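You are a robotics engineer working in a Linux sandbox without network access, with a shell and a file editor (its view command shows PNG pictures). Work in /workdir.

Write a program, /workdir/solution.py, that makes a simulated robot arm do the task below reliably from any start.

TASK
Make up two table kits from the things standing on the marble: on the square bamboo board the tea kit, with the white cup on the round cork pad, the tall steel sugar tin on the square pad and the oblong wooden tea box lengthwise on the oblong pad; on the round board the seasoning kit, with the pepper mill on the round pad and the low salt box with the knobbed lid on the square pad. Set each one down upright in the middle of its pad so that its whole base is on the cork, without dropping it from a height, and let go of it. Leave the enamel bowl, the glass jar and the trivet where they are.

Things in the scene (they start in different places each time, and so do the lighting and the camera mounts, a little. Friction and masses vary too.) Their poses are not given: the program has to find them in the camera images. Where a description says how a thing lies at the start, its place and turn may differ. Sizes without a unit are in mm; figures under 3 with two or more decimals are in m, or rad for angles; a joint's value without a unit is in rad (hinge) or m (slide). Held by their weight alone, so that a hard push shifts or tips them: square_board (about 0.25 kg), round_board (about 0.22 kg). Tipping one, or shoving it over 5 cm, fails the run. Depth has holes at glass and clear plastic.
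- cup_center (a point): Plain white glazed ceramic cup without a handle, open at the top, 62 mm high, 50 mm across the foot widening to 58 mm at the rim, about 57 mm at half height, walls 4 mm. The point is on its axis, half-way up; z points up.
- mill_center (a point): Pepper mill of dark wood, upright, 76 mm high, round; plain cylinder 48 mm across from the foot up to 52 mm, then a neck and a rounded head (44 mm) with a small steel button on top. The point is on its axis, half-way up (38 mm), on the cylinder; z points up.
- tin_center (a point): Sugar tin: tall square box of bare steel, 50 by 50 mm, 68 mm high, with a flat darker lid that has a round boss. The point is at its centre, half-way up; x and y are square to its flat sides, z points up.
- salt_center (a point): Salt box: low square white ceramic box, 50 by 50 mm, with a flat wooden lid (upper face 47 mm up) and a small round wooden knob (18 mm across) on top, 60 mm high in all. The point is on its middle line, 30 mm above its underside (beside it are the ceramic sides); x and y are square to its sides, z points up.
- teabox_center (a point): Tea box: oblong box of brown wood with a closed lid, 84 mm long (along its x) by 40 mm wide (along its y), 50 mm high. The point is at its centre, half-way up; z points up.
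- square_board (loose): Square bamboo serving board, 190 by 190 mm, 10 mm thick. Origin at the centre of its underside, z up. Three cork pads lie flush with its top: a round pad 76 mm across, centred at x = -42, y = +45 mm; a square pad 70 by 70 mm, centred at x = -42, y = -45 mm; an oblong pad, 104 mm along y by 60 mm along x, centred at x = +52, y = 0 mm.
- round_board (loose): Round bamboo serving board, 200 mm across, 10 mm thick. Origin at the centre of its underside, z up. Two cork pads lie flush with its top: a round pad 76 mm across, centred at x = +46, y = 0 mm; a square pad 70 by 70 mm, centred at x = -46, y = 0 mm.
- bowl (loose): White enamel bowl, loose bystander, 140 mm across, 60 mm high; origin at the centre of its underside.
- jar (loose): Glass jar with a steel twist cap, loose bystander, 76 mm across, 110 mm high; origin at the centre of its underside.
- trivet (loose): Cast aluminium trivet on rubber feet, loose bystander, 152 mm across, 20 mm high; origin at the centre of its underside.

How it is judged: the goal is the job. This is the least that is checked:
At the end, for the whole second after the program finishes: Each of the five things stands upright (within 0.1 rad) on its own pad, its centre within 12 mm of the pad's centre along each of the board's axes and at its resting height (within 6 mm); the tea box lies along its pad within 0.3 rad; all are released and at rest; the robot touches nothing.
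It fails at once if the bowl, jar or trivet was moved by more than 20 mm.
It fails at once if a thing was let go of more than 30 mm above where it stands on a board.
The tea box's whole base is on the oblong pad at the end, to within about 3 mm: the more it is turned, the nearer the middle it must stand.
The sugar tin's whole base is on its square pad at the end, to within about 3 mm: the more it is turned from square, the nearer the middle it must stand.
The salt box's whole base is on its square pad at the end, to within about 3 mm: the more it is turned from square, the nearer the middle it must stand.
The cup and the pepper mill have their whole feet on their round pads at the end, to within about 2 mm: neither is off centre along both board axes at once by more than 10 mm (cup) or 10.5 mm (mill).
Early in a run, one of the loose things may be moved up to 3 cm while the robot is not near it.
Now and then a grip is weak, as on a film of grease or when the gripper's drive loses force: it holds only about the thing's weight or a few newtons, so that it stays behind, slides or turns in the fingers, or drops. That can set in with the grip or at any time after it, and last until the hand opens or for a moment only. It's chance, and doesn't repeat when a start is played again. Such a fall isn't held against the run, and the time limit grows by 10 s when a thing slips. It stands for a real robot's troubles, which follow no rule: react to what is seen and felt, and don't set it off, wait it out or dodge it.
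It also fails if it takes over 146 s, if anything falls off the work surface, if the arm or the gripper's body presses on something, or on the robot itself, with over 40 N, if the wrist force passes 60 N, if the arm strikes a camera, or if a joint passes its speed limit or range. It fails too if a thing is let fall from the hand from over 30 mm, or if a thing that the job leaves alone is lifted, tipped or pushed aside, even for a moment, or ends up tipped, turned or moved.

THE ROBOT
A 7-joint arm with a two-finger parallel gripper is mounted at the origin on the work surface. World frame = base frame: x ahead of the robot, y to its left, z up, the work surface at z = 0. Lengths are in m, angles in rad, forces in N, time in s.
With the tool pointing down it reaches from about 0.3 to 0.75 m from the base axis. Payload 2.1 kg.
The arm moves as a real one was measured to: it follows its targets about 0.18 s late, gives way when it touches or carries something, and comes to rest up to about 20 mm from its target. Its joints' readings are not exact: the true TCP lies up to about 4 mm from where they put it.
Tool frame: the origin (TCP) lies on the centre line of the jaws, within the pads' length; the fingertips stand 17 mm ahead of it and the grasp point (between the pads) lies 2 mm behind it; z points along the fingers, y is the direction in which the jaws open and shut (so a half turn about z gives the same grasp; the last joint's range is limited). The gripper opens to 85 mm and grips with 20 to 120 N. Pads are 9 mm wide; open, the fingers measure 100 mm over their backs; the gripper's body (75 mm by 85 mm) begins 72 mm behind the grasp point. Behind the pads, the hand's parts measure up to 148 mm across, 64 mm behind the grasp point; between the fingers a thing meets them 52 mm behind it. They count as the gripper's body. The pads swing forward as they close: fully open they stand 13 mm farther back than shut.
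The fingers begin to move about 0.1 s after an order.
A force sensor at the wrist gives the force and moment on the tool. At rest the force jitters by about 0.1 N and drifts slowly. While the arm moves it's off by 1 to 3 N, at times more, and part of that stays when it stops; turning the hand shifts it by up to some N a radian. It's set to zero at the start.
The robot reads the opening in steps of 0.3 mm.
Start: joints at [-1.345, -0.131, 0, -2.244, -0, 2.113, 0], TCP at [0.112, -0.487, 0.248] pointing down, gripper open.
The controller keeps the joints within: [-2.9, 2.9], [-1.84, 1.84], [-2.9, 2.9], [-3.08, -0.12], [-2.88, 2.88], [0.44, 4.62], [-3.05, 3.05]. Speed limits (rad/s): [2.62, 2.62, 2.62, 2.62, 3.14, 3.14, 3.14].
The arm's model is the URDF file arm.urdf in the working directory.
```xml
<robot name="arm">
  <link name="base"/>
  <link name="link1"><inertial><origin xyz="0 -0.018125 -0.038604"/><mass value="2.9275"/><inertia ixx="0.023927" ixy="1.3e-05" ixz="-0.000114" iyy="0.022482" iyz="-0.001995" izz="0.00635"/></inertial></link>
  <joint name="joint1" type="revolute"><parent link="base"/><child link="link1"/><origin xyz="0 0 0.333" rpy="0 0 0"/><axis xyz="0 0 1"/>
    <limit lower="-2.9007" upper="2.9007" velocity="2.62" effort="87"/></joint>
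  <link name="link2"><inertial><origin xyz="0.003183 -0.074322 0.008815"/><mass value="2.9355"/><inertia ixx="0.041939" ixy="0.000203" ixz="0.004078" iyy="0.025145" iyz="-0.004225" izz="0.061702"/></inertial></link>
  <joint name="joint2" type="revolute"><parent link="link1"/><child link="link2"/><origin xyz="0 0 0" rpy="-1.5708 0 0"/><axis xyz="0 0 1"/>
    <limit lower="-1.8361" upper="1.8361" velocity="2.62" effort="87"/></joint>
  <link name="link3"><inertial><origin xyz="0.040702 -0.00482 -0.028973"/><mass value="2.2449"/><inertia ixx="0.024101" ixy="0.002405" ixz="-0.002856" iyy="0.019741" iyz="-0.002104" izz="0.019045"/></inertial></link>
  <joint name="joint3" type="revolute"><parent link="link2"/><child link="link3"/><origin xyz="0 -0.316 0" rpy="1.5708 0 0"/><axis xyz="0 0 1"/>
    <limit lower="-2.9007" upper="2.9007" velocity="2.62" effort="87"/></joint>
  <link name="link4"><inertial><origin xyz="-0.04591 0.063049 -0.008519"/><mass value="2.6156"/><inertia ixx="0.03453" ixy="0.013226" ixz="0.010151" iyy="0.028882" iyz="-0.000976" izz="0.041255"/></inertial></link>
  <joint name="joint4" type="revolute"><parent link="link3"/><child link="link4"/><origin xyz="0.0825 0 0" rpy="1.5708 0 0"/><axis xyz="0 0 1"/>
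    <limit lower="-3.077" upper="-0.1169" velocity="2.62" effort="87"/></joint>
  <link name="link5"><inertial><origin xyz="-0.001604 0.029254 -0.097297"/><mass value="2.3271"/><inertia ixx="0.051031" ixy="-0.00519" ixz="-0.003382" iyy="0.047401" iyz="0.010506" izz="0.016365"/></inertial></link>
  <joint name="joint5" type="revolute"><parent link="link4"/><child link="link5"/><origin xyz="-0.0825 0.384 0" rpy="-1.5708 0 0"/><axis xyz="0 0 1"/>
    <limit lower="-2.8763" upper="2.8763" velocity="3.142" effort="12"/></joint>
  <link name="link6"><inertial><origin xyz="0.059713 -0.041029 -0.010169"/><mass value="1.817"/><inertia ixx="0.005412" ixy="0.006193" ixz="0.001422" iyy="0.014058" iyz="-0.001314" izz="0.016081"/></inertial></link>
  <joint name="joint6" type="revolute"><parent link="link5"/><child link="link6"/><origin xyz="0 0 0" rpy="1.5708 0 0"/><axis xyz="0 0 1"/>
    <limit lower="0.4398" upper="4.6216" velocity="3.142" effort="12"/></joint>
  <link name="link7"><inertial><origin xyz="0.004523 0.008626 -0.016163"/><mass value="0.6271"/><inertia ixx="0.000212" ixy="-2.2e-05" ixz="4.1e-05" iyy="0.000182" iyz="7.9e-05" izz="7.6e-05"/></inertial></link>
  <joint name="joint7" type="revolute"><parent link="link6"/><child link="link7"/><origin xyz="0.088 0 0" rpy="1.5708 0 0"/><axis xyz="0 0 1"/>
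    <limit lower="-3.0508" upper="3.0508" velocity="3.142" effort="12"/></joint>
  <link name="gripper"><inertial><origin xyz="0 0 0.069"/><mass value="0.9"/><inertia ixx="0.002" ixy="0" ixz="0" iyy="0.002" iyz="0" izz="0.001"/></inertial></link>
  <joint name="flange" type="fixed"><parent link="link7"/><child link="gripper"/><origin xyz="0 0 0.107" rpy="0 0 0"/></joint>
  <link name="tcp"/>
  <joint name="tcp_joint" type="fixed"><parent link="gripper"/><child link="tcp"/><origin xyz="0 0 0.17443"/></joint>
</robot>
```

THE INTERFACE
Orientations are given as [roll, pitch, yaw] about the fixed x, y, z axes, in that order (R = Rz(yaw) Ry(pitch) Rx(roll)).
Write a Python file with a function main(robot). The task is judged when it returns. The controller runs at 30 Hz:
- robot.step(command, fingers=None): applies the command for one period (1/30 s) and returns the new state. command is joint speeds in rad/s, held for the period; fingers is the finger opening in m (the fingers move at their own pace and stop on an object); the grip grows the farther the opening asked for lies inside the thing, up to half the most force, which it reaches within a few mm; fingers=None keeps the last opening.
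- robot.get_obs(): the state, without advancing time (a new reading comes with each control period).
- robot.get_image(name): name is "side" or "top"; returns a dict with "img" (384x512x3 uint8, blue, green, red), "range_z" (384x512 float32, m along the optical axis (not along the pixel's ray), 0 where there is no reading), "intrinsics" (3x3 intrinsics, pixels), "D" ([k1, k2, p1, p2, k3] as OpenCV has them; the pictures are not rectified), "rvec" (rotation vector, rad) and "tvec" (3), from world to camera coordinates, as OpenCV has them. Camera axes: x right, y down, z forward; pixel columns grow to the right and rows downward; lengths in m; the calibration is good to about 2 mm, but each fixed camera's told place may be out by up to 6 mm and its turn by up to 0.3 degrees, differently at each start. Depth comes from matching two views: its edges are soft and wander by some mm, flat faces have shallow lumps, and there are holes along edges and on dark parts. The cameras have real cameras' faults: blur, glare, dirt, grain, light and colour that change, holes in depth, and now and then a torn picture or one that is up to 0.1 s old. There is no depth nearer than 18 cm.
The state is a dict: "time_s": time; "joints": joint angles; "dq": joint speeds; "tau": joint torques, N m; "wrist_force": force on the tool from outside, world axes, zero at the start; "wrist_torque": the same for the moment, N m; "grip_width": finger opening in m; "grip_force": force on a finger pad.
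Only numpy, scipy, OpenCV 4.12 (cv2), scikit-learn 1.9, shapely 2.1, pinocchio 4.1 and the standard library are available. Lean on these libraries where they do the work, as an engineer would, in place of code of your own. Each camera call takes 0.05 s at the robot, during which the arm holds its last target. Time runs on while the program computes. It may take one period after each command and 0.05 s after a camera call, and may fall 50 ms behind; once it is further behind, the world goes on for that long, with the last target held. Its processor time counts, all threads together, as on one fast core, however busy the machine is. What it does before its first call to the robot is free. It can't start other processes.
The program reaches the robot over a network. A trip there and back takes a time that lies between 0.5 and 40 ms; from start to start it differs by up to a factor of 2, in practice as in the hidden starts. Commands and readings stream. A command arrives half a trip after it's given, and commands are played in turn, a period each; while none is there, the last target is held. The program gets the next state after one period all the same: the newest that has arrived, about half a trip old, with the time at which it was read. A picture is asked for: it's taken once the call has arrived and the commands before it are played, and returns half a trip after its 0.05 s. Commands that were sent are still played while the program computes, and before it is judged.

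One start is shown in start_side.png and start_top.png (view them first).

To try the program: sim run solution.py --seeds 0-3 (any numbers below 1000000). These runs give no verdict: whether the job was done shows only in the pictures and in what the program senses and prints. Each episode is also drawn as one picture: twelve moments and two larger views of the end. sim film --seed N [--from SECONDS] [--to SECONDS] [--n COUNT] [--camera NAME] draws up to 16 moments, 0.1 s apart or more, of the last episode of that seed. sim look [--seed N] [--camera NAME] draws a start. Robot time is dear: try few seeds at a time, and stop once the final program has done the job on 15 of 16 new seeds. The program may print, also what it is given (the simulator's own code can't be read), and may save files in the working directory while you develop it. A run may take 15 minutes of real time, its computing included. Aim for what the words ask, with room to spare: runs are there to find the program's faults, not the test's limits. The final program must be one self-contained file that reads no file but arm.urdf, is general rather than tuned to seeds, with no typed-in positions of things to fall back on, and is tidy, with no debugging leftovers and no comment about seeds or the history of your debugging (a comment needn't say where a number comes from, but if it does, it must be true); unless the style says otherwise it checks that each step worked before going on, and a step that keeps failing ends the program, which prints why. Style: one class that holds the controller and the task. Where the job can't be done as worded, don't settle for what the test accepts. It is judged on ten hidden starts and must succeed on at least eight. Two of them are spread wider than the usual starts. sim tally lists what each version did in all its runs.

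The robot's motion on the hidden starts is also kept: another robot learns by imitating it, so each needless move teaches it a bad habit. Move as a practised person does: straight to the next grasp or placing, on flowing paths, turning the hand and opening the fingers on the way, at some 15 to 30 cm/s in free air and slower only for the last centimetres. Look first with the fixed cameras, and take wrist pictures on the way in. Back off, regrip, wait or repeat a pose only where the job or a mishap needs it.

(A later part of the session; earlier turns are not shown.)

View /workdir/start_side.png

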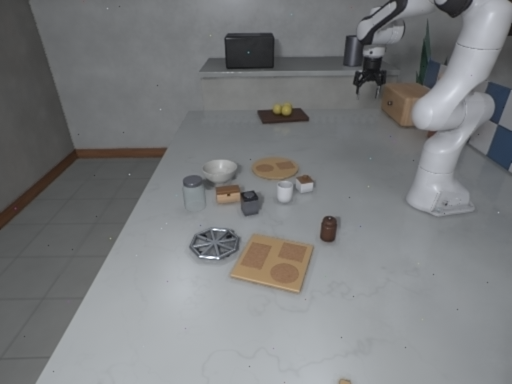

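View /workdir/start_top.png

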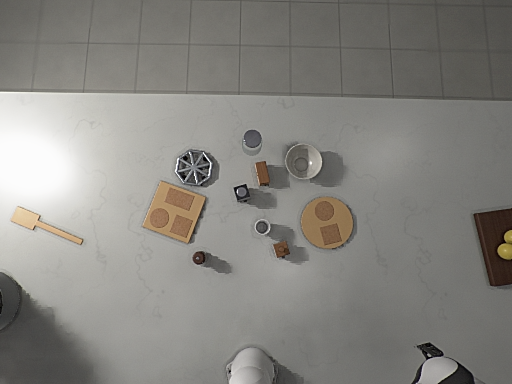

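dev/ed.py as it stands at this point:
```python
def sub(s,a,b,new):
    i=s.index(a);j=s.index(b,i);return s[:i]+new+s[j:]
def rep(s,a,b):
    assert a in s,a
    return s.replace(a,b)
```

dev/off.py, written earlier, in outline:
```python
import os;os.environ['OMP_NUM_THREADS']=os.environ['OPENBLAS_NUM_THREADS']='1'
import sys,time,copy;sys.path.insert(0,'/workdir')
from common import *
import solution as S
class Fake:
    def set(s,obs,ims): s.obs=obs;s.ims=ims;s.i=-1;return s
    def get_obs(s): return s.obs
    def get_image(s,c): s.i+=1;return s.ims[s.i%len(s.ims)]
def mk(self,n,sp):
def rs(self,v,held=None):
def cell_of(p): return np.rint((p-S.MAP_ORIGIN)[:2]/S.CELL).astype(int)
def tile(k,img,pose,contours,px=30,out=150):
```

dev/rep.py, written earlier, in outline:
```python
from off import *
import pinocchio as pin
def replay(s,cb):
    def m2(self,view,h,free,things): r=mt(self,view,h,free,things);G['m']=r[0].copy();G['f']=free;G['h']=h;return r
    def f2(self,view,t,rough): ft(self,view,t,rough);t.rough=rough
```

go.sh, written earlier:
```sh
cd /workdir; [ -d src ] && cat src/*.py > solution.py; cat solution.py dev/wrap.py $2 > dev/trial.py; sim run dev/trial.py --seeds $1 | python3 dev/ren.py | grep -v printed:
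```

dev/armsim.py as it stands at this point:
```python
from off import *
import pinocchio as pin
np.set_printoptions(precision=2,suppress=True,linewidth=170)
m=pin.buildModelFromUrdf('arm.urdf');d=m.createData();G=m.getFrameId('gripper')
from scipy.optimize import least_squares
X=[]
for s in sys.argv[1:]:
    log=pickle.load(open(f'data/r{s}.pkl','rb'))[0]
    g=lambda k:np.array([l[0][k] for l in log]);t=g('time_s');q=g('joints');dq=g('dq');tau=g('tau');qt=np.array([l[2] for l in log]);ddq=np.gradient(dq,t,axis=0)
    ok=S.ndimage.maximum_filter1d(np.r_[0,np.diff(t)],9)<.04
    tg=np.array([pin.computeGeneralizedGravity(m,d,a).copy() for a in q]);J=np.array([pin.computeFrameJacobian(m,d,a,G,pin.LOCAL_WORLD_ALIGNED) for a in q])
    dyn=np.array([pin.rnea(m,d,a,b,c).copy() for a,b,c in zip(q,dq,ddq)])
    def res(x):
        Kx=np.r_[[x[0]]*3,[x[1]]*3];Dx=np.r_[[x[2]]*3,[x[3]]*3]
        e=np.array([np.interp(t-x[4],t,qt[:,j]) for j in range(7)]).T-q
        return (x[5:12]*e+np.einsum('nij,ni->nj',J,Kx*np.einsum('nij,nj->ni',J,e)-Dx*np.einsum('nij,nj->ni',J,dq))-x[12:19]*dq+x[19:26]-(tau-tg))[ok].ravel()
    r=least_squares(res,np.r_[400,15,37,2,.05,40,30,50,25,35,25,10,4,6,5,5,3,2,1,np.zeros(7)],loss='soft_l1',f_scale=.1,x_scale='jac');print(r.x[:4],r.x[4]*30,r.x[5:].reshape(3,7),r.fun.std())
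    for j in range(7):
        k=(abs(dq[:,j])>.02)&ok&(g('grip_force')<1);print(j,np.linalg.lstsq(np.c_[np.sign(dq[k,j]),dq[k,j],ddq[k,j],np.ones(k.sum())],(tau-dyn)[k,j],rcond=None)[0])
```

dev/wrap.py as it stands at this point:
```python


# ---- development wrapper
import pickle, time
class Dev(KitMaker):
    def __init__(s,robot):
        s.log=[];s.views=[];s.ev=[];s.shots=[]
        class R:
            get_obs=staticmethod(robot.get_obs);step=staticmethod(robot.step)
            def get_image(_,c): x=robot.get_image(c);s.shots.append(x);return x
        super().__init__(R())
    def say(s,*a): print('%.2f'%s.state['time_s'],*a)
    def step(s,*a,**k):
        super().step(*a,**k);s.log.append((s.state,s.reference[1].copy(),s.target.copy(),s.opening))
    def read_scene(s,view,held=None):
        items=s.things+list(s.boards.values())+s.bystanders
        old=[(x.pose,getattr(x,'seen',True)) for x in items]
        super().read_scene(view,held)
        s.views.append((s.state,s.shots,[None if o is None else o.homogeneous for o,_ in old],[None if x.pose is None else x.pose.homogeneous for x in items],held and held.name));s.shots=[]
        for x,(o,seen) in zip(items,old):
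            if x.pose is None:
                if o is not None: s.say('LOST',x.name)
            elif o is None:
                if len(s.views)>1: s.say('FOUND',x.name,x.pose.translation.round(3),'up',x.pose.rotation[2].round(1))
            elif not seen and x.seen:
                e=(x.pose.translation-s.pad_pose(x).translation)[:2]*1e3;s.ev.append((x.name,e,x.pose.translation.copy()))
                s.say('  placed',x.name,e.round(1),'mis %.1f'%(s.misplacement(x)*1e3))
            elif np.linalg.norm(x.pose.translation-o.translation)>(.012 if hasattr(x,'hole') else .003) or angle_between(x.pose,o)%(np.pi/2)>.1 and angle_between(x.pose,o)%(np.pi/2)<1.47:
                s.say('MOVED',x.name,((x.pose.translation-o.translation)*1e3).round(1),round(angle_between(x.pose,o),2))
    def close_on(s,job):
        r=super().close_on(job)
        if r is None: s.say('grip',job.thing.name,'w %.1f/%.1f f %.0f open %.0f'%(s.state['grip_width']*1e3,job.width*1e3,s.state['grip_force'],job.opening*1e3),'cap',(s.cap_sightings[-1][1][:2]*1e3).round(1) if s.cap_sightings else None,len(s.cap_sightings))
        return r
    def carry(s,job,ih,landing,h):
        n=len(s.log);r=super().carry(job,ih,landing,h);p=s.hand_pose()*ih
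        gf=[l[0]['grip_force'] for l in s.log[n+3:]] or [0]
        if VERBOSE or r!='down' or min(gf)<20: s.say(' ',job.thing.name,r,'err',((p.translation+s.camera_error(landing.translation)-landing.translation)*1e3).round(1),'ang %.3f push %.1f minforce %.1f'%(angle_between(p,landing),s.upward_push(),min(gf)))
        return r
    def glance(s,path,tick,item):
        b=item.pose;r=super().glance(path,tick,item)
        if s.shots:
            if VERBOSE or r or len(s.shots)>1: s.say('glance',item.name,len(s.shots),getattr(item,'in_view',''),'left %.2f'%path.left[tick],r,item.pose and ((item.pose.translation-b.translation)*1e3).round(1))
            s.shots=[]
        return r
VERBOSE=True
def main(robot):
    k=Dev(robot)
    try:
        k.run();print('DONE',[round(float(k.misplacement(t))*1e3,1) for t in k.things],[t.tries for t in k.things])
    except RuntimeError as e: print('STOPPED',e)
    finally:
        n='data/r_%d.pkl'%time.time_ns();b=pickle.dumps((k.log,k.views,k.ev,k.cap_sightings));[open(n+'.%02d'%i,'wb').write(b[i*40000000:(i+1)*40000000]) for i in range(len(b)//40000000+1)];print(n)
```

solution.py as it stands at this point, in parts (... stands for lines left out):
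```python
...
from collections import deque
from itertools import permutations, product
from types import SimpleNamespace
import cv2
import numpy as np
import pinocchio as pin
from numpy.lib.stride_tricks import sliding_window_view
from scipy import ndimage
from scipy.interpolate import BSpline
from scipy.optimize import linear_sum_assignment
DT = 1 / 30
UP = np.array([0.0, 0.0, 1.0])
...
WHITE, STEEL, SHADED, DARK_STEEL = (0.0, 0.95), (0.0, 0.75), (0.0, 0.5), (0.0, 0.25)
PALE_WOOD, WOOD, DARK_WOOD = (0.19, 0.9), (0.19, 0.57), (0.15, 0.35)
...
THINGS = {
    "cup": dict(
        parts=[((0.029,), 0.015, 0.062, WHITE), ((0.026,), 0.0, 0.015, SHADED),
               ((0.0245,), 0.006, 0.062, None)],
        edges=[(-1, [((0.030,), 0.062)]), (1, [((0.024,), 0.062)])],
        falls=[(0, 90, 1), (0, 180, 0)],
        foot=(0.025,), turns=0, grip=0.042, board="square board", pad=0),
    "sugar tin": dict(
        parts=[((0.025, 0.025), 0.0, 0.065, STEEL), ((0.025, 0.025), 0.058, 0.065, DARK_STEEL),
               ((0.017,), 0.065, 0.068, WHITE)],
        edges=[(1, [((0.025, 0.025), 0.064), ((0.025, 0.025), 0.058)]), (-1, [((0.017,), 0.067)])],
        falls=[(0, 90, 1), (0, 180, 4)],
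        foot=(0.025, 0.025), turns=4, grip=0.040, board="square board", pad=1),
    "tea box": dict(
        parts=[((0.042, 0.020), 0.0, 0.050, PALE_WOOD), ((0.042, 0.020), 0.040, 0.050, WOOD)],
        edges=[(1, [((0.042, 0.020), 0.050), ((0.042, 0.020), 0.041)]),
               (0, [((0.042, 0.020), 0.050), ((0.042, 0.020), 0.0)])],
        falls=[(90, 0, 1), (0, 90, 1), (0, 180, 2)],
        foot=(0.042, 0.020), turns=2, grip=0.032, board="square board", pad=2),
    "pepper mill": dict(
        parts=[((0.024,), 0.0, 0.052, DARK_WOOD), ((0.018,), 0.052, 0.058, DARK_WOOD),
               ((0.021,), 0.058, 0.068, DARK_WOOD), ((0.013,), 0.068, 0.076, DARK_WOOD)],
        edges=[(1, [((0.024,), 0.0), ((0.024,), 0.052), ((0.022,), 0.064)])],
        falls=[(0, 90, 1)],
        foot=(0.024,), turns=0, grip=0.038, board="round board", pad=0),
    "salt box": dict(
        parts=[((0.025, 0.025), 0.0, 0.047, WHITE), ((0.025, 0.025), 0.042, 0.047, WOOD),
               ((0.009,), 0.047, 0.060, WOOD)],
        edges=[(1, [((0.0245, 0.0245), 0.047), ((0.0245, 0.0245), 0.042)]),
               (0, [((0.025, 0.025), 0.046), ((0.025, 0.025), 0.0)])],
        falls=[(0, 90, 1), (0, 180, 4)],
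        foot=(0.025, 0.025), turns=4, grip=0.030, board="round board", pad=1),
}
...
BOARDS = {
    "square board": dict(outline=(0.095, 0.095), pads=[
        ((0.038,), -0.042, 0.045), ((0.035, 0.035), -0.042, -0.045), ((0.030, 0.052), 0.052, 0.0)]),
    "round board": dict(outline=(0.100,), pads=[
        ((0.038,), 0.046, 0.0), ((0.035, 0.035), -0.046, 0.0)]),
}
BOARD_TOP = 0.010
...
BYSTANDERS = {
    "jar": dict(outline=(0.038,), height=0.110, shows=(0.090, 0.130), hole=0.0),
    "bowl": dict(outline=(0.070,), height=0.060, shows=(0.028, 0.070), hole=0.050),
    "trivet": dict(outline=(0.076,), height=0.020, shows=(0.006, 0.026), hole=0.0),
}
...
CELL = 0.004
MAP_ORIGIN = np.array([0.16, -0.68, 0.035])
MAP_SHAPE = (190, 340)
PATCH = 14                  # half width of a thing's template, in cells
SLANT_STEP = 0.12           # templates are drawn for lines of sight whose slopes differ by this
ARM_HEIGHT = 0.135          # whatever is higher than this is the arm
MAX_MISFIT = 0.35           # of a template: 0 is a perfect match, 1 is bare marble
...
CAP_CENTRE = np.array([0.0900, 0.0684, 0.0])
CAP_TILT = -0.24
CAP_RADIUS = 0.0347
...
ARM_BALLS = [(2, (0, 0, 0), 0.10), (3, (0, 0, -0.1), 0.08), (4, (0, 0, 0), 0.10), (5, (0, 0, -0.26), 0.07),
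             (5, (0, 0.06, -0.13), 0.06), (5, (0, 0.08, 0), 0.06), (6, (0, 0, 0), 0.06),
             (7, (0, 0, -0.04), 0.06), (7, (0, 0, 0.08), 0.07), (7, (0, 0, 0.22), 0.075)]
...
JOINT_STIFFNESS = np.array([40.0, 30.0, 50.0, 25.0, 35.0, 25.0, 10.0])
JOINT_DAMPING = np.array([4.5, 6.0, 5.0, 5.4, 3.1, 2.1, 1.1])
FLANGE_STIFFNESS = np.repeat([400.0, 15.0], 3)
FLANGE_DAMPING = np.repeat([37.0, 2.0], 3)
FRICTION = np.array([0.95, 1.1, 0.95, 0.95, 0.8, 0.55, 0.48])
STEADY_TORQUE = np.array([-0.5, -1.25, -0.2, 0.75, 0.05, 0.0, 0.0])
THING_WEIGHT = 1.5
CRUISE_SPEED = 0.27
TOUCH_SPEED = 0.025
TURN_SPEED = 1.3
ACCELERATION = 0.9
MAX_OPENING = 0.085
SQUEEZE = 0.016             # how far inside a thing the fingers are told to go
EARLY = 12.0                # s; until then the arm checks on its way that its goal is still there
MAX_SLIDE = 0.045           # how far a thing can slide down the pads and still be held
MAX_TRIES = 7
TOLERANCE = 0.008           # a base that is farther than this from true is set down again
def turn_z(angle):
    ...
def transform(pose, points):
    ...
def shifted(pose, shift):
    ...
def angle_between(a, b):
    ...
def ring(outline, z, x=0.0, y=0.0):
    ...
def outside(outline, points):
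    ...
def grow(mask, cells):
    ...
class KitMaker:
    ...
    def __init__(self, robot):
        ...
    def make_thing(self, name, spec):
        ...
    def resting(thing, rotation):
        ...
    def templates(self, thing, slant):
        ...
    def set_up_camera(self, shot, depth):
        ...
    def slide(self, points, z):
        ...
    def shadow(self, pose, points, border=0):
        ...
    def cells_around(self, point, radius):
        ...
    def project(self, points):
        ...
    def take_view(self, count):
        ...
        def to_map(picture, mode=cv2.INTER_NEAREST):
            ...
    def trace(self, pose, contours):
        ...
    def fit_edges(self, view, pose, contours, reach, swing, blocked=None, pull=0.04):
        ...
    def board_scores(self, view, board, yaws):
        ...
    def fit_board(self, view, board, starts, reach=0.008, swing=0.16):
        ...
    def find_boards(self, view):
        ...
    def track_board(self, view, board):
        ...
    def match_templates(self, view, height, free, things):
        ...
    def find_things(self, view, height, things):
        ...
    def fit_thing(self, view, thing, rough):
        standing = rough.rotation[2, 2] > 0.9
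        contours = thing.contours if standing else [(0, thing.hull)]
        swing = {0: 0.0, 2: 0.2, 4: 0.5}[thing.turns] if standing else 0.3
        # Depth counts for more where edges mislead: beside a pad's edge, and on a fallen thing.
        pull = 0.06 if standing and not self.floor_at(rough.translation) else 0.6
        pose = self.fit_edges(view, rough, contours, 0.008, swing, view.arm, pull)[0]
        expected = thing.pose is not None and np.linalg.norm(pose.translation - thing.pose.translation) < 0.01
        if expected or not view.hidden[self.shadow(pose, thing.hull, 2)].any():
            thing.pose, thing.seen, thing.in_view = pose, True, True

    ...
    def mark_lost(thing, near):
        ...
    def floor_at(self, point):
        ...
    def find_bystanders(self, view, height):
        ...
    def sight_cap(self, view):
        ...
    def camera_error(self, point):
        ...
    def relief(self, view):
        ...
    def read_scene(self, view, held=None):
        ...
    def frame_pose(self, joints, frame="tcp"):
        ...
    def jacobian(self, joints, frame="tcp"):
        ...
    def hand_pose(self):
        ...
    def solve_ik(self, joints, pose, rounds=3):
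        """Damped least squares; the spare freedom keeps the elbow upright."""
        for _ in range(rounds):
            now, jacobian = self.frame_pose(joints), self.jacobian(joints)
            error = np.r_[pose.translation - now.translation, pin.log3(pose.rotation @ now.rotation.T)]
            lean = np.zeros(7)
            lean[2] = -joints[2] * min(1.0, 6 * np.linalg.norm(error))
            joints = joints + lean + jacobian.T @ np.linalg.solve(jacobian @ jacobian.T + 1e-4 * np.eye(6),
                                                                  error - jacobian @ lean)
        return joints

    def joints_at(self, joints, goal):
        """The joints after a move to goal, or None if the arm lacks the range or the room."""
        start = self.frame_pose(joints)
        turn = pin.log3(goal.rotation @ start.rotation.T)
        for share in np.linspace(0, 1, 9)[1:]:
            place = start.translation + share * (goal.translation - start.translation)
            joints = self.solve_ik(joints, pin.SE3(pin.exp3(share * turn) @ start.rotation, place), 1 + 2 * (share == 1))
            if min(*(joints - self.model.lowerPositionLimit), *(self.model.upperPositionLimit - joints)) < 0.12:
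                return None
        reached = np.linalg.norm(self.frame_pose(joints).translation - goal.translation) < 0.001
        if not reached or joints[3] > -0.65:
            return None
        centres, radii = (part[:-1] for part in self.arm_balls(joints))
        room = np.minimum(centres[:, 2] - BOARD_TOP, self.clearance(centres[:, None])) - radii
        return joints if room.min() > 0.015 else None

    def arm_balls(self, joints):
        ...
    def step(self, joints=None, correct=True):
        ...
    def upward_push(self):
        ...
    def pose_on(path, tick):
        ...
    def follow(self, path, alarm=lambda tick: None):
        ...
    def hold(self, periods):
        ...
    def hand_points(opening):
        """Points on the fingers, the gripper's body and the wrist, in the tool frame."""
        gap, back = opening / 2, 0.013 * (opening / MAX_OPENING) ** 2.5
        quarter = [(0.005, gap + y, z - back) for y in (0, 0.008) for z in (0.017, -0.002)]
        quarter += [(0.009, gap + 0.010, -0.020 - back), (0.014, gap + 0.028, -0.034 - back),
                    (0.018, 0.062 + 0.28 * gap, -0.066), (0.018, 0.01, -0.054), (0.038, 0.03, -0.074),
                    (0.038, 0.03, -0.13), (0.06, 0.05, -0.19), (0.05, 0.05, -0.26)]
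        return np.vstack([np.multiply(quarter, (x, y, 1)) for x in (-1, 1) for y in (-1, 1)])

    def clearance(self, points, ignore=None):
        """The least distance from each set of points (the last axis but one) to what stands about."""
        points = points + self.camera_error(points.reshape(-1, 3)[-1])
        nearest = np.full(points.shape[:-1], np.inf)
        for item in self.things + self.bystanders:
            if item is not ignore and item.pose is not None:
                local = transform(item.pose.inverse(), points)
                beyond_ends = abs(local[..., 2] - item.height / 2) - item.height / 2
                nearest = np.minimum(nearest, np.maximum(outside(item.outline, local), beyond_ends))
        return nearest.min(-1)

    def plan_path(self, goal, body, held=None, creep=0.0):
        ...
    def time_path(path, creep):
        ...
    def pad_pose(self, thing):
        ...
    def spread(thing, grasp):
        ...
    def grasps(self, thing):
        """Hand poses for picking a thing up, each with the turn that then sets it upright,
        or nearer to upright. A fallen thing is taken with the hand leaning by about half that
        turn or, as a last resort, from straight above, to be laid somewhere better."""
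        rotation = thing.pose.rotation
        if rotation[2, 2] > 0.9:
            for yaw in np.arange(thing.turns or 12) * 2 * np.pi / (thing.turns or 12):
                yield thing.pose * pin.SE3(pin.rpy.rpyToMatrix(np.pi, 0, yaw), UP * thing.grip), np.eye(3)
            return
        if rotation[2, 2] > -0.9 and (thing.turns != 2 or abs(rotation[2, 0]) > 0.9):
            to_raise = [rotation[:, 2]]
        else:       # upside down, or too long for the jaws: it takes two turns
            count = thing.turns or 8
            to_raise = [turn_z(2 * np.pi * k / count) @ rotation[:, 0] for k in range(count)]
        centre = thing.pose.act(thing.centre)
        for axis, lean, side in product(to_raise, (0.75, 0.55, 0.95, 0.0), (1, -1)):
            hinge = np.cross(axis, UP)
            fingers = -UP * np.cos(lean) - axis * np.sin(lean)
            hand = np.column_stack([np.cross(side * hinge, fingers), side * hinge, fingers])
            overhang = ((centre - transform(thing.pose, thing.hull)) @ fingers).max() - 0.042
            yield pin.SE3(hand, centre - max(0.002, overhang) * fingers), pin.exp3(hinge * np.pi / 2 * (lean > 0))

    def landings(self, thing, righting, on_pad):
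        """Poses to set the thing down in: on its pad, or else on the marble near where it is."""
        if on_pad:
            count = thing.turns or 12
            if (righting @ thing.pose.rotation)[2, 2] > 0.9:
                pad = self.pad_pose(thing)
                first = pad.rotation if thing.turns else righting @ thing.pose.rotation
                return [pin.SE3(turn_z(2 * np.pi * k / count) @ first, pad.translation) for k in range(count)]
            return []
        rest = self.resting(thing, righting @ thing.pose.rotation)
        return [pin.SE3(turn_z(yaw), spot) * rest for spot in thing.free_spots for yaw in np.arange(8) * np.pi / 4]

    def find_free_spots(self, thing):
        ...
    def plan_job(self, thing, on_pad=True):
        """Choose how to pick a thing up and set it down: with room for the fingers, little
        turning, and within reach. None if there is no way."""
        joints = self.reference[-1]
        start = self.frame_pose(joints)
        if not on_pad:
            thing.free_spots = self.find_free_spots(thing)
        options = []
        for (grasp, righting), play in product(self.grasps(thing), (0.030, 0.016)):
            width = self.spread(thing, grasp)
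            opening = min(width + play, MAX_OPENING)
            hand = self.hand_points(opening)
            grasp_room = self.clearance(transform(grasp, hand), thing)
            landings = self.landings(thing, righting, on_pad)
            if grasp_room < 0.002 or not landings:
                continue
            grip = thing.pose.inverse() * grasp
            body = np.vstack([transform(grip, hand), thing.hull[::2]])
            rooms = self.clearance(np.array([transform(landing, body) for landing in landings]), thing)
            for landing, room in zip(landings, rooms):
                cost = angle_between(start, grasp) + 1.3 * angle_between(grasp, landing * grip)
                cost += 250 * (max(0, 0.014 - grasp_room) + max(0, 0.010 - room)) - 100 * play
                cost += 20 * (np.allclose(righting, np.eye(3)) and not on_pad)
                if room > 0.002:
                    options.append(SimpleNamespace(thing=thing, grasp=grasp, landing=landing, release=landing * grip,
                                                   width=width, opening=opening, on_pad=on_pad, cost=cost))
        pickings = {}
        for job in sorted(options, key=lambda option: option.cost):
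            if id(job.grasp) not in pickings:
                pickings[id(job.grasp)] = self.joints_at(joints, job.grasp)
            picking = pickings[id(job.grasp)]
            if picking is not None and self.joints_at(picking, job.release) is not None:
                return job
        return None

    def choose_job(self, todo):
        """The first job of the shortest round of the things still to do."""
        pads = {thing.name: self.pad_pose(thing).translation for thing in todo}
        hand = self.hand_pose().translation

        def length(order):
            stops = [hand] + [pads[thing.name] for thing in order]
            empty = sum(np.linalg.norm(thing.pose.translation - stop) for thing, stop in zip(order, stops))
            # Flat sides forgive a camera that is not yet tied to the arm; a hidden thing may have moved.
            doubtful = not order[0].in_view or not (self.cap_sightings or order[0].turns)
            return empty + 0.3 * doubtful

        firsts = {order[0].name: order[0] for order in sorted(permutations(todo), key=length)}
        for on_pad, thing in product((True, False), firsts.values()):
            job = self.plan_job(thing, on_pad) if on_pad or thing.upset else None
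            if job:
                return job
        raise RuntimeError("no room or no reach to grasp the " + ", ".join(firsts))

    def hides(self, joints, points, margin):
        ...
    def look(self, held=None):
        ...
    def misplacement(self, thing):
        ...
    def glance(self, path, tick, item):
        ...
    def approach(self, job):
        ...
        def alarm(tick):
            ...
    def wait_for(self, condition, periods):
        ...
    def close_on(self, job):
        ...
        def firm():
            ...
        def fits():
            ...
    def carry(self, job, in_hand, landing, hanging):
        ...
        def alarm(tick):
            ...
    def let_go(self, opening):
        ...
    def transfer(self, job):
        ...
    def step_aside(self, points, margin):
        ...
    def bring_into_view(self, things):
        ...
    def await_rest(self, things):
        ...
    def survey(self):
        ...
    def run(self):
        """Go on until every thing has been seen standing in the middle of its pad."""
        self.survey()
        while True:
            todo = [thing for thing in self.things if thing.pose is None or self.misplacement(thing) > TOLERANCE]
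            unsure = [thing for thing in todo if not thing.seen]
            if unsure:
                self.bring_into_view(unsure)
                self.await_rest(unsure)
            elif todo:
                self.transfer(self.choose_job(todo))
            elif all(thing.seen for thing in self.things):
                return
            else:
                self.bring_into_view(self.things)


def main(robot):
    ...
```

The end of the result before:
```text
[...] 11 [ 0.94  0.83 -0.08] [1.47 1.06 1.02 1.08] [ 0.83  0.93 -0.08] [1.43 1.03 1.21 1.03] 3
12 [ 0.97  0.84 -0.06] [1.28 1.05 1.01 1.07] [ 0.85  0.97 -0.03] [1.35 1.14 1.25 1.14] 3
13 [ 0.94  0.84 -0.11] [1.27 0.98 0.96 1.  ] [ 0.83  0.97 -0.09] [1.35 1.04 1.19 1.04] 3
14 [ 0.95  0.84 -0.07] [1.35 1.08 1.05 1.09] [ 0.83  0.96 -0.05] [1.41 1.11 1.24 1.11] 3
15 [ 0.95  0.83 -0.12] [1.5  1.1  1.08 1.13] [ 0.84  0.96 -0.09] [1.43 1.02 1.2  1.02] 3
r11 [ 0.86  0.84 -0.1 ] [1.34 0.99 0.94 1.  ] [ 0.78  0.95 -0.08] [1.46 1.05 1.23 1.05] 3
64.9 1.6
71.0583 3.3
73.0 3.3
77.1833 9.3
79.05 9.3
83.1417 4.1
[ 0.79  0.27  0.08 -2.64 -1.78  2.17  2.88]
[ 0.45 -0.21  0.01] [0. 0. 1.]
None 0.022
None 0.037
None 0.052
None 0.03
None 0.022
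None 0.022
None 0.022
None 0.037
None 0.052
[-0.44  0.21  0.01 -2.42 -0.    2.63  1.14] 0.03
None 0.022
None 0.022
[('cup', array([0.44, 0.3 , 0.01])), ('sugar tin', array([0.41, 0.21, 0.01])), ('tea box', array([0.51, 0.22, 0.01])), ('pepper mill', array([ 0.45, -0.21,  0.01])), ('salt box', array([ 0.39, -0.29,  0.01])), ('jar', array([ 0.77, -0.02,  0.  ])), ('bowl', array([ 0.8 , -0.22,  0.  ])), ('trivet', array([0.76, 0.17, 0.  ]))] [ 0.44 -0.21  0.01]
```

```bash
cd /workdir; python3 - <<'E'
import sys;sys.path.insert(0,'dev')
from ed import *
s=open('solution.py').read()
s=rep(s,"if not reached or joints[3] > -0.65:","if not reached or joints[3] > -0.65 or abs(joints[6]) > 2.6:")
s=rep(s,"""error - jacobian @ lean)
        return joints
""","""error - jacobian @ lean)
        return np.clip(joints, self.model.lowerPositionLimit + 0.08, self.model.upperPositionLimit - 0.08)
""")
s=rep(s,'''        raise RuntimeError("no room or no reach to grasp the " + ", ".join(firsts))\n''',"        return None\n")
s=rep(s,"of the things still to do.","of the things still to do, or None.")
s=rep(s,"                self.transfer(self.choose_job(todo))\n","""                job = self.choose_job(todo)
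                if job:
                    self.transfer(job)
                elif stuck:
                    raise RuntimeError("no room or no reach for the " + ", ".join(thing.name for thing in todo))
                else:
                    self.step_aside([thing.pose.translation for thing in todo], 0.1)
                stuck = job is None
""")
s=rep(s,"        self.survey()\n","        self.survey()\n        stuck = False\n")
open('solution.py','w').write(s)
E
cat > dev/v13.py <<'E'
from off import *
np.set_printoptions(precision=1,suppress=True,linewidth=200)
for s in sys.argv[1:]:
    log,views,ev,caps=pickle.load(open(f'data/r{s}.pkl','rb'));k=S.KitMaker(Fake().set(views[0][0],views[0][1]))
    F=np.array([l[0]['wrist_force'][2] for l in log]);z=np.array([k.frame_pose(l[0]['joints']).translation[2] for l in log])
    P=np.array([min(F[i-2:i])-np.median(F[i-18:i-6]) if z[i]>.085 else 0 for i in range(18,len(F))])
    E=np.array([c[1][:2] for c in caps])*1e3;print(s,'push %.1f'%P.max(),'caps',len(E),'/',len(views)-1,np.median(E,0),np.sort(np.linalg.norm(E-np.median(E,0),axis=1))[-4:])
E
python3 dev/v13.py 2 3 4 5 8 9 10 11; sed -i 's/^VERBOSE=True/VERBOSE=False/' dev/wrap.py; bash dev/go.sh 11-16 | grep -v drawn
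```

```text
2 push 2.7 caps 10 / 11 [0.6 0. ] [1.  1.  1.  1.1]
3 push 1.9 caps 11 / 11 [-1.5 -0.4] [0.9 0.9 1.1 1.1]
4 push 2.1 caps 11 / 11 [-4.9  0. ] [3.  3.2 3.3 4.2]
5 push 2.3 caps 10 / 11 [-4.4  0.3] [2.1 2.2 2.5 3.4]
8 push 3.4 caps 36 / 40 [ 0.7 -1.7] [4.1 4.1 4.5 5.7]
9 push 3.7 caps 35 / 41 [5.1 2.4] [1.6 1.8 1.9 2.7]
10 push 2.5 caps 24 / 30 [ 0.6 -4.3] [1.7 1.8 2.2 2.2]
11 push 2.5 caps 24 / 32 [-3.7 -0.9] [1.2 1.2 1.3 1.4]
seed 11: ran (36.12 s, 0.54 s of it while the program computed)
  peaks (forces smoothed over 0.04 s; joint_speed as a share of its limit): {'wrist_N': 11.05, 'joint_speed': 0.38}
    7.92 MOVED cup [  5.5 -20.4   0. ] 0.0
    16.38   placed sugar tin [-0.5  1.6] mis 2.0
    16.38   placed tea box [-4.7  4.4] mis 6.2
    28.29   placed pepper mill [-0.5  3.7] mis 3.7
    28.29   placed salt box [2.6 2.1] mis 4.0
    34.67   placed cup [-2.5 -0.5] mis 2.5
    DONE [2.5, 2.4, 6.7, 3.8, 3.8] [1, 1, 1, 1, 1]
seed 12: ran (36.49 s, 0.66 s of it while the program computed)
  peaks (forces smoothed over 0.04 s; joint_speed as a share of its limit): {'wrist_N': 9.26, 'joint_speed': 0.51}
    8.21 MOVED tea box [19.9  8.8  0. ] 0.01
    10.88   placed sugar tin [-0.7  0.6] mis 3.4
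    17.41   placed pepper mill [-0.3 -2.5] mis 2.5
    23.23   placed tea box [-0.3 -0.4] mis 1.9
    28.93   placed cup [-1.6  1.9] mis 2.4
    35.03   placed salt box [-0.9 -3.3] mis 3.6
    DONE [3.2, 1.2, 1.7, 2.6, 3.6] [1, 1, 1, 1, 1]
seed 13: ran (27.17 s, 0.8 s of it while the program computed)
  peaks (forces smoothed over 0.04 s; joint_speed as a share of its limit): {'wrist_N': 12.29, 'joint_speed': 0.46}
    4.46 MOVED salt box [ 14. -20.   0.] 0.0
    10.11   placed sugar tin [-2.1 -2.9] mis 5.3
    15.40   placed cup [1.1 0.7] mis 1.3
    24.07   placed pepper mill [-2.7  0.4] mis 2.7
    STOPPED no room or no reach for the tea box
seed 14: ran (34.58 s, 0.57 s of it while the program computed)
  peaks (forces smoothed over 0.04 s; joint_speed as a share of its limit): {'wrist_N': 9.37, 'joint_speed': 0.34}
    6.42 MOVED round board [-13.7   5.2   0. ] 0.0
    9.22   placed tea box [-1.4 -2.2] mis 5.1
    15.90   placed cup [ 3.2 -1.6] mis 3.6
    27.47   placed pepper mill [ 0.  -1.1] mis 1.1
    27.47   placed salt box [-0.9 -0.6] mis 1.3
    33.09   placed sugar tin [1.6 1.4] mis 2.4
    DONE [3.8, 2.4, 4.4, 0.8, 1.5] [1, 1, 1, 1, 1]
seed 15: ran (37.47 s, 0.77 s of it while the program computed)
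  peaks (forces smoothed over 0.04 s; joint_speed as a share of its limit): {'wrist_N': 9.54, 'joint_speed': 0.36}
    4.04 MOVED sugar tin [-12.5 -23.5   0. ] 0.01
    14.36   placed tea box [-2.9  3.4] mis 7.8
    17.18   placed salt box [1.  2.9] mis 3.1
    23.52   placed pepper mill [0.1 1.9] mis 1.9
    30.15   placed sugar tin [-2.1  0.7] mis 3.2
    35.96   placed cup [-1.2  0.5] mis 1.3
    DONE [1.3, 3.4, 3.2, 2.0, 3.7] [1, 1, 1, 1, 1]
seed 16: ran (35.85 s, 0.64 s of it while the program computed)
  peaks (forces smoothed over 0.04 s; joint_speed as a share of its limit): {'wrist_N': 9.81, 'joint_speed': 0.32}
    4.20 MOVED square board [ 1.  29.7  0. ] 0.0
    10.04   placed salt box [-1.   1.6] mis 1.9
    20.15   placed tea box [ 0.2 -0.2] mis 2.5
    23.57   placed pepper mill [-1.7 -3.8] mis 4.1
    34.36   placed cup [3.2 0.3] mis 3.2
    34.36   placed sugar tin [3.1 1.4] mis 3.3
    DONE [3.2, 3.3, 0.6, 3.9, 1.3] [1, 1, 1, 1, 1]
6 run
```

```bash
cd /workdir; python3 dev/at.py 13,24.07:tea 15,4.04:tea,14.36:tea,17.18:tea 11,16.38:tea 14,9.22:tea; cat > dev/v14.py <<'E'
from rep import *
k=replay(13,lambda *a:0);q=np.array(k.state['joints']);k.reference.append(q);t=k.things[2];print(t.pose.translation,[(b.name,t.pose.actInv(b.pose.translation).round(3)) for b in k.bystanders])
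for g,_ in k.grasps(t): print(k.joints_at(q,g),k.clearance(S.transform(g,k.hand_points(.056)),t).round(3))
E
python3 dev/v14.py
```

View /workdir/pics/a.png

```text
13 24.07 tea {'cup': 1.0, 'sugar tin': 0.229, 'tea box': 0.017, 'pepper mill': 0.176}
15 4.04 tea {'sugar tin': 1.0, 'salt box': 1.0}
15 14.36 tea {'cup': 0.886, 'sugar tin': 0.288, 'tea box': 0.039, 'pepper mill': 0.197}
15 17.18 tea {'sugar tin': 0.298, 'tea box': 0.042, 'salt box': 0.218}
11 16.38 tea {'cup': 0.603, 'sugar tin': 0.251, 'tea box': 0.123, 'pepper mill': 0.259}
14 9.22 tea {'tea box': 0.03}
[ 6.54516211e-01 -1.26559581e-01 -8.32667268e-17] [('jar', array([-0.024, -0.1  ,  0.   ])), ('bowl', array([ 0.137, -0.141,  0.   ])), ('trivet', array([ 0.33 , -0.133,  0.   ]))]
[-0.27479091  0.6449959   0.09292693 -1.74345335 -0.08134306  2.38472022
 -1.69955939] -0.008
[-0.09078862  0.64606088 -0.11118561 -1.74319731  0.09734744  2.38391429
  1.33277121] -0.008
```

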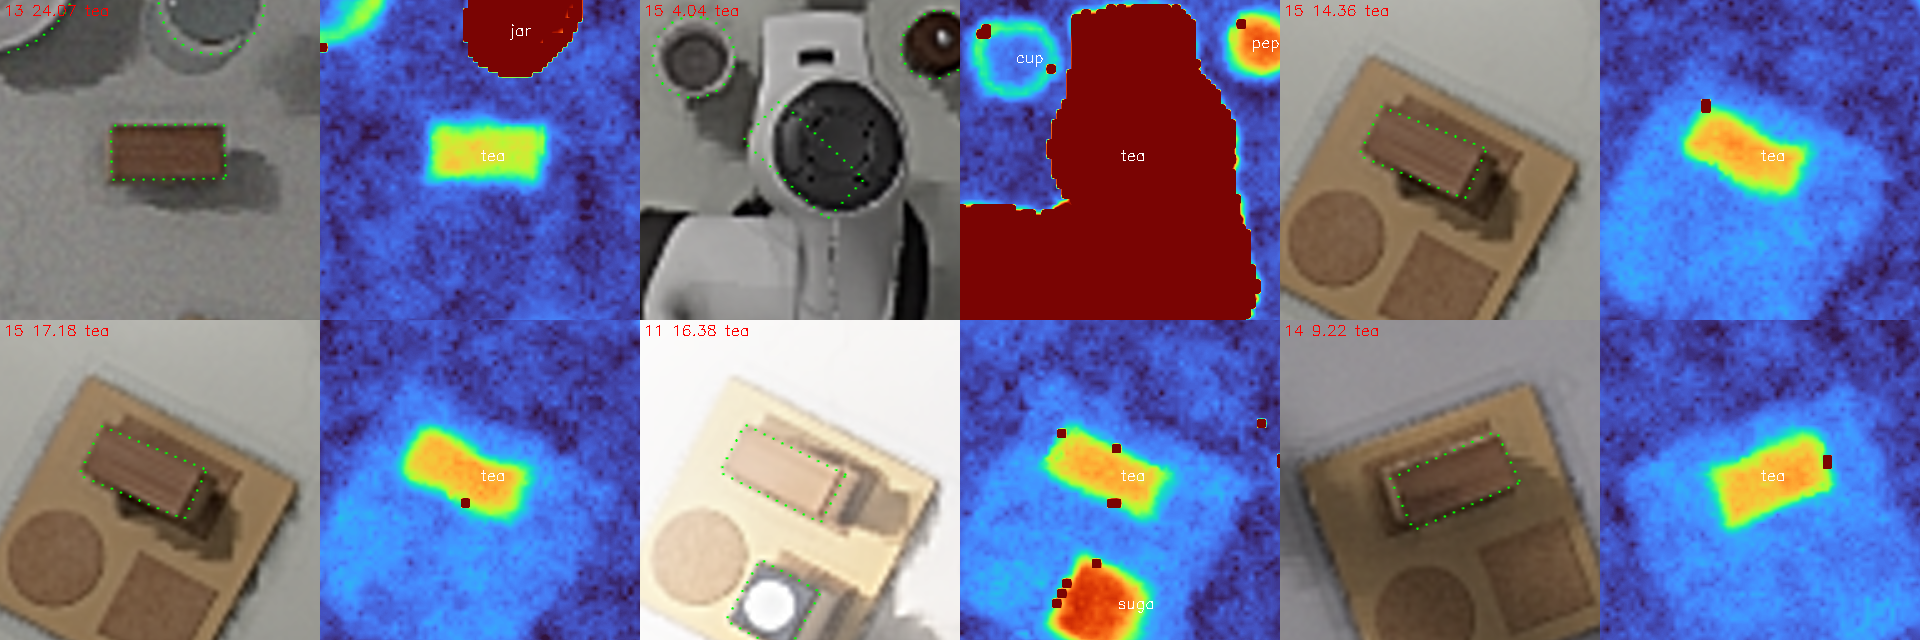

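```bash
cd /workdir; python3 - <<'E'
import sys;sys.path.insert(0,'dev')
from ed import *
s=open('solution.py').read()
s=sub(s,"            for yaw in np.arange(thing.turns or 12)","        if rotation[2, 2] > -0.9",'''            count = thing.turns or 12
            for k, lean in product(range(count), (0, 0.35, -0.35, 0.7, -0.7) if thing.turns else (0,)):
                yaw = 2 * np.pi * k / count
                towards_end = turn_z(yaw)[:, 0] * np.sign(lean) * (thing.outline[0] - 0.025)
                grip = pin.SE3(pin.rpy.rpyToMatrix(np.pi, lean, yaw), UP * thing.grip + towards_end)
                yield thing.pose * grip, np.eye(3)
            return
''')
s=rep(s,"to be laid somewhere better.","to be laid somewhere better. On a standing\n        box the hand may lean to get past a neighbour.")
s=rep(s,"                cost += 20 * (","                cost += 2 * np.hypot(*grasp.rotation[:2, 2]) * (thing.pose.rotation[2, 2] > 0.9)\n                cost += 20 * (")
s=rep(s,"(0.018, 0.062 + 0.28 * gap, -0.066), (0.018, 0.01, -0.054), (0.038, 0.03, -0.074),\n                    (0.038, 0.03, -0.13),","(0.016, 0.045 + 0.64 * gap, -0.052), (0.018, 0.062 + 0.28 * gap, -0.066),\n                    (0.018, 0.01, -0.054), (0.038, 0.035, -0.074), (0.038, 0.035, -0.13),\n                   ")
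s=rep(s,"for x in (-1, 1) for y in (-1, 1)","for x in (-1, 0, 1) for y in (-1, 1)")
s=rep(s,"""                nearest = np.minimum(nearest, np.maximum(outside(item.outline, local), beyond_ends))
""","""                berth = 0.005 if item.name in BYSTANDERS else 0.0
                nearest = np.minimum(nearest, np.maximum(outside(item.outline, local), beyond_ends) - berth)
""")
s=rep(s,"""        pose = self.fit_edges(view, rough,""","""        if standing and thing.pose is not None and thing.pose.rotation[2, 2] > 0.9:
            # Where depth bears out the pose so far, start half-way between the two.
            shift = thing.pose.translation - rough.translation
            turns = thing.turns or 1
            twist = np.angle(np.exp(1j * turns * pin.log3(thing.pose.rotation @ rough.rotation.T)[2])) / turns
            if np.linalg.norm(shift) < 0.006 and abs(twist) < 0.15:
                rough = pin.SE3(turn_z(twist / 2) @ rough.rotation, rough.translation + shift / 2)
        pose = self.fit_edges(view, rough,""")
open('solution.py','w').write(s)
E
cat > dev/v15.py <<'E'
from rep import *
for s in sys.argv[1:]:
    M={}
    def cb(k,v,n,sh):
        for t in k.things:
            if t.in_view and t.pose.translation[2]>.005: M.setdefault(t.name[:3],[]).append(round(k.misplacement(t)*1e3))
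    replay(s,cb);print(s,M)
E
python3 dev/v15.py 2 4 11 14 15
cat > dev/fuzz.py <<'E'
from off import *
import pinocchio as pin
# planner only: perturbed layouts, least clearance along the timed paths, joint speeds
rng=np.random.default_rng(0);W=[]
for s in range(16):
    d=load(s);k=S.KitMaker(Fake().set(d['obs'],d['top']));k.read_scene(k.take_view(3));P=[t.pose for t in k.things];q0=k.reference[-1];B=[b.pose for b in k.boards.values()]
    for rep in range(4):
        for t,p in zip(k.things,P): t.pose=p
        for b,p in zip(k.boards.values(),B): b.pose=pin.SE3(S.turn_z(rng.uniform(-.6,.6)*(rep>0))@p.rotation,p.translation*[1,1+.05*rep,1])
        if rep:
            for t in k.things:
                p=t.pose
                for _ in range(30):
                    t.pose=pin.SE3(S.turn_z(rng.uniform(0,7)),p.translation+np.r_[rng.uniform(-.03,.03,2),0])
                    if k.clearance(S.transform(t.pose,S.ring(t.outline,.015)),t)>.025: break
                else: t.pose=p
        k.reference.append(q0);todo=list(k.things);op=.085
        while todo:
            t0=time.process_time();j=k.choose_job(todo);dt=time.process_time()-t0
            if not j: print('no job',s,rep,[(t.name,t.pose.translation.round(2)) for t in todo]);break
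            for goal,body,held in ((j.grasp,k.hand_points(max(op,j.opening)),None),(j.release,np.vstack([k.hand_points(j.width),S.transform(j.grasp.inverse()*j.thing.pose,j.thing.hull)]),j.thing)):
                p=k.plan_path(goal,body,held);Q=[k.reference[-1]];sw=[]
                for i in range(len(p.points)): T=k.pose_on(p,i);Q.append(k.solve_ik(Q[-1],T));sw.append(S.transform(T,body))
                k.reference.append(Q[-1]);c=k.clearance(np.array(sw),held);W.append((c.min()*1e3,abs(np.diff(Q,axis=0)).max()*30,p.points[5:,2].max() if p.points[0,2]<.1 else .1,dt,np.hypot(*goal.rotation[:2,2]),abs(p.turn[2])))
                if c.min()<.003: print(s,rep,j.thing.name,held is not None,(c[[0,c.argmin(),-1]]*1e3).round(),c.argmin(),len(c),op,j.opening)
            j.thing.pose=j.landing;todo=[t for t in todo if t is not j.thing];op=j.opening
print('clear, qspeed, top, cpu, lean, turn');print(np.percentile(W,[0,5,50,95,100],axis=0).round(2))
E
python3 dev/fuzz.py
```

```text
2 {'sug': [2, 2, 2, 3, 3, 2], 'tea': [4, 5, 6, 5, 5, 6], 'cup': [2, 2, 2, 2, 2], 'pep': [2], 'sal': [2]}
4 {'sal': [3, 3, 3, 4, 3, 3, 3], 'pep': [2, 3, 3, 3, 3, 3, 3], 'cup': [7, 7], 'sug': [2], 'tea': [1]}
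11 {'sug': [2, 2, 2, 2, 2, 3, 2], 'tea': [6, 7, 7, 7, 7, 7], 'pep': [3, 4, 4], 'sal': [4, 3, 4], 'cup': [3]}
14 {'tea': [4, 4, 5, 5, 5, 5, 5], 'cup': [3, 4, 4, 4, 4, 4], 'pep': [1, 1, 1], 'sal': [2, 1, 2], 'sug': [2]}
15 {'tea': [4, 6, 4, 4, 4, 4], 'sal': [3, 3, 3, 3, 3, 3], 'pep': [2, 2, 2, 2, 2], 'sug': [3, 3], 'cup': [2]}
9 0 tea box False [369.  -0.  -0.] 107 118 0.085 0.07
9 2 tea box False [15.  2.  2.] 54 74 0.08000000000000002 0.07
9 3 tea box False [15.  2.  2.] 68 76 0.08000000000000002 0.07
clear, qspeed, top, cpu, lean, turn
[[-4.900e-01  2.900e-01  8.000e-02  1.000e-02  0.000e+00  0.000e+00]
 [ 9.270e+00  4.100e-01  9.000e-02  1.000e-02  0.000e+00  0.000e+00]
 [ 1.460e+01  6.600e-01  1.200e-01  2.000e-02  0.000e+00  2.400e-01]
 [ 3.757e+01  1.210e+00  1.500e-01  3.000e-02  3.400e-01  1.250e+00]
 [ 7.469e+01  2.760e+00  1.700e-01  3.000e-02  3.400e-01  2.110e+00]]
```

```bash
cd /workdir; python3 - <<'E'
import sys;sys.path.insert(0,'dev')
from ed import *
s=open('solution.py').read()
s=rep(s,"min(1.0, 6 * np.linalg.norm(error))","min(1.0, np.linalg.norm(error * np.repeat([6, 1], 3)))")
open('solution.py','w').write(s)
t=open('dev/fuzz.py').read()
t=rep(t,"                if c.min()<.003:","                if W[-1][1]>1.5: print('fast',s,rep,j.thing.name,(abs(np.diff(Q,axis=0)).max(0)*30).round(1),abs(np.diff(Q,axis=0)).max(1).argmax(),len(Q),Q[0].round(1),Q[-1].round(1))\n                if c.min()<.003:");open('dev/fuzz.py','w').write(t)
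w=open('dev/wrap.py').read()
w=rep(w,"k.log,k.views,k.ev,k.cap","k.log,k.views,[robot.get_image('side') for _ in range(3)],k.cap");open('dev/wrap.py','w').write(w)
E
python3 dev/fuzz.py
```

```text
fast 0 2 tea box [0.3 0.3 0.1 0.2 0.1 0.2 1.6] 35 95 [ 0.5  0.6  0.1 -1.8 -0.1  2.4  2.6] [ 0.   0.7  0.1 -1.6 -0.1  2.3 -0. ]
fast 1 0 tea box [0.5 0.8 0.3 1.  0.5 0.6 1.8] 31 86 [-0.6  0.2 -0.1 -2.4  0.   2.6  0.4] [-0.   0.7 -0.  -1.6 -0.3  2.1  2.4]
fast 1 1 salt box [0.4 0.6 0.1 0.9 0.  0.4 1.6] 44 82 [ 0.6  0.9  0.1 -1.2 -0.1  2.1  1.3] [ 0.2  0.5  0.1 -2.  -0.1  2.5 -0.3]
fast 1 3 tea box [0.5 0.7 0.3 1.  0.4 0.6 1.6] 31 89 [-0.7  0.2 -0.1 -2.4  0.1  2.6  0.6] [-0.1  0.7  0.  -1.6 -0.3  2.1  2.5]
fast 2 2 tea box [0.3 1.3 0.2 2.  0.7 0.9 0.5] 62 94 [ 0.2  0.1 -0.1 -2.7 -1.   2.8  2. ] [ 0.5  1.2  0.  -0.7 -0.3  1.7  2.3]
fast 2 2 cup [0.5 1.1 0.1 1.7 0.4 0.8 0.6] 24 79 [ 0.5  1.2  0.  -0.7 -0.3  1.7  2.3] [ 0.1  0.5  0.  -2.  -0.   2.5  1.9]
fast 3 0 tea box [0.3 0.4 0.2 0.5 0.1 0.4 1.5] 32 69 [ 0.5  0.4  0.2 -2.1 -0.1  2.5  1.7] [ 0.3  0.2  0.  -2.4 -0.   2.7  0.6]
fast 3 2 tea box [0.3 0.4 0.2 0.4 0.1 0.3 1.6] 33 71 [ 0.5  0.4  0.2 -2.1 -0.1  2.5  1.4] [ 0.3  0.3  0.  -2.4 -0.   2.6  0.1]
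fast 4 1 tea box [0.3 0.4 0.1 0.5 0.1 0.2 1.6] 29 80 [ 0.6  0.3  0.1 -2.3 -0.1  2.6  2.2] [ 0.3  0.6  0.1 -1.8 -0.1  2.4  0.3]
fast 4 3 tea box [0.4 0.5 0.2 0.6 0.1 0.3 1.6] 31 75 [ 0.6  0.3  0.2 -2.3 -0.1  2.6  2.2] [ 0.3  0.6  0.1 -1.8 -0.1  2.4  0.6]
fast 4 3 tea box [0.4 0.3 0.2 0.3 0.1 0.2 1.6] 35 67 [ 0.3  0.6  0.1 -1.8 -0.1  2.4  0.6] [ 0.6  0.4 -0.1 -2.1  0.   2.5  2. ]
fast 6 1 sugar tin [0.4 0.4 0.1 0.4 0.  0.2 1.6] 44 84 [ 0.5  0.9  0.1 -1.3 -0.1  2.2  2.3] [ 0.   0.7  0.1 -1.6 -0.1  2.3  0.4]
fast 8 0 tea box [0.6 0.3 0.1 0.3 0.1 0.2 1.6] 45 81 [-0.   0.5  0.1 -2.  -0.1  2.5 -0.1] [ 0.7  0.5  0.  -2.  -0.   2.5  2. ]
9 0 tea box False [369.  -0.  -0.] 107 118 0.085 0.07
9 2 tea box False [15.  2.  2.] 54 74 0.08000000000000002 0.07
9 3 tea box False [15.  2.  2.] 68 76 0.08000000000000002 0.07
fast 10 2 tea box [0.6 0.6 0.3 0.8 0.5 0.4 1.6] 47 102 [-0.4  0.2 -0.1 -2.5  0.   2.6 -0.4] [ 0.3  0.6  0.1 -1.9 -0.6  2.3  2. ]
fast 14 2 tea box [1.3 0.3 1.5 0.2 1.2 0.4 2.4] 33 75 [-0.6  0.4  0.3 -2.4  0.5  3.  -1. ] [ 0.2  0.4 -0.7 -2.4 -0.2  2.9  1.2]
fast 15 3 sugar tin [0.6 0.3 0.2 0.1 0.3 0.5 1.5] 31 94 [ 0.6  0.7  0.  -1.8  0.3  2.8  2.5] [ 0.   0.6  0.  -1.8 -0.   2.4  0.4]
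clear, qspeed, top, cpu, lean, turn
[[-4.900e-01  2.900e-01  8.000e-02  1.000e-02  0.000e+00  0.000e+00]
 [ 9.270e+00  4.000e-01  9.000e-02  1.000e-02  0.000e+00  0.000e+00]
 [ 1.460e+01  6.600e-01  1.200e-01  2.000e-02  0.000e+00  2.400e-01]
 [ 3.757e+01  1.220e+00  1.500e-01  3.000e-02  3.400e-01  1.250e+00]
 [ 7.469e+01  2.360e+00  1.700e-01  3.000e-02  3.400e-01  2.110e+00]]
```

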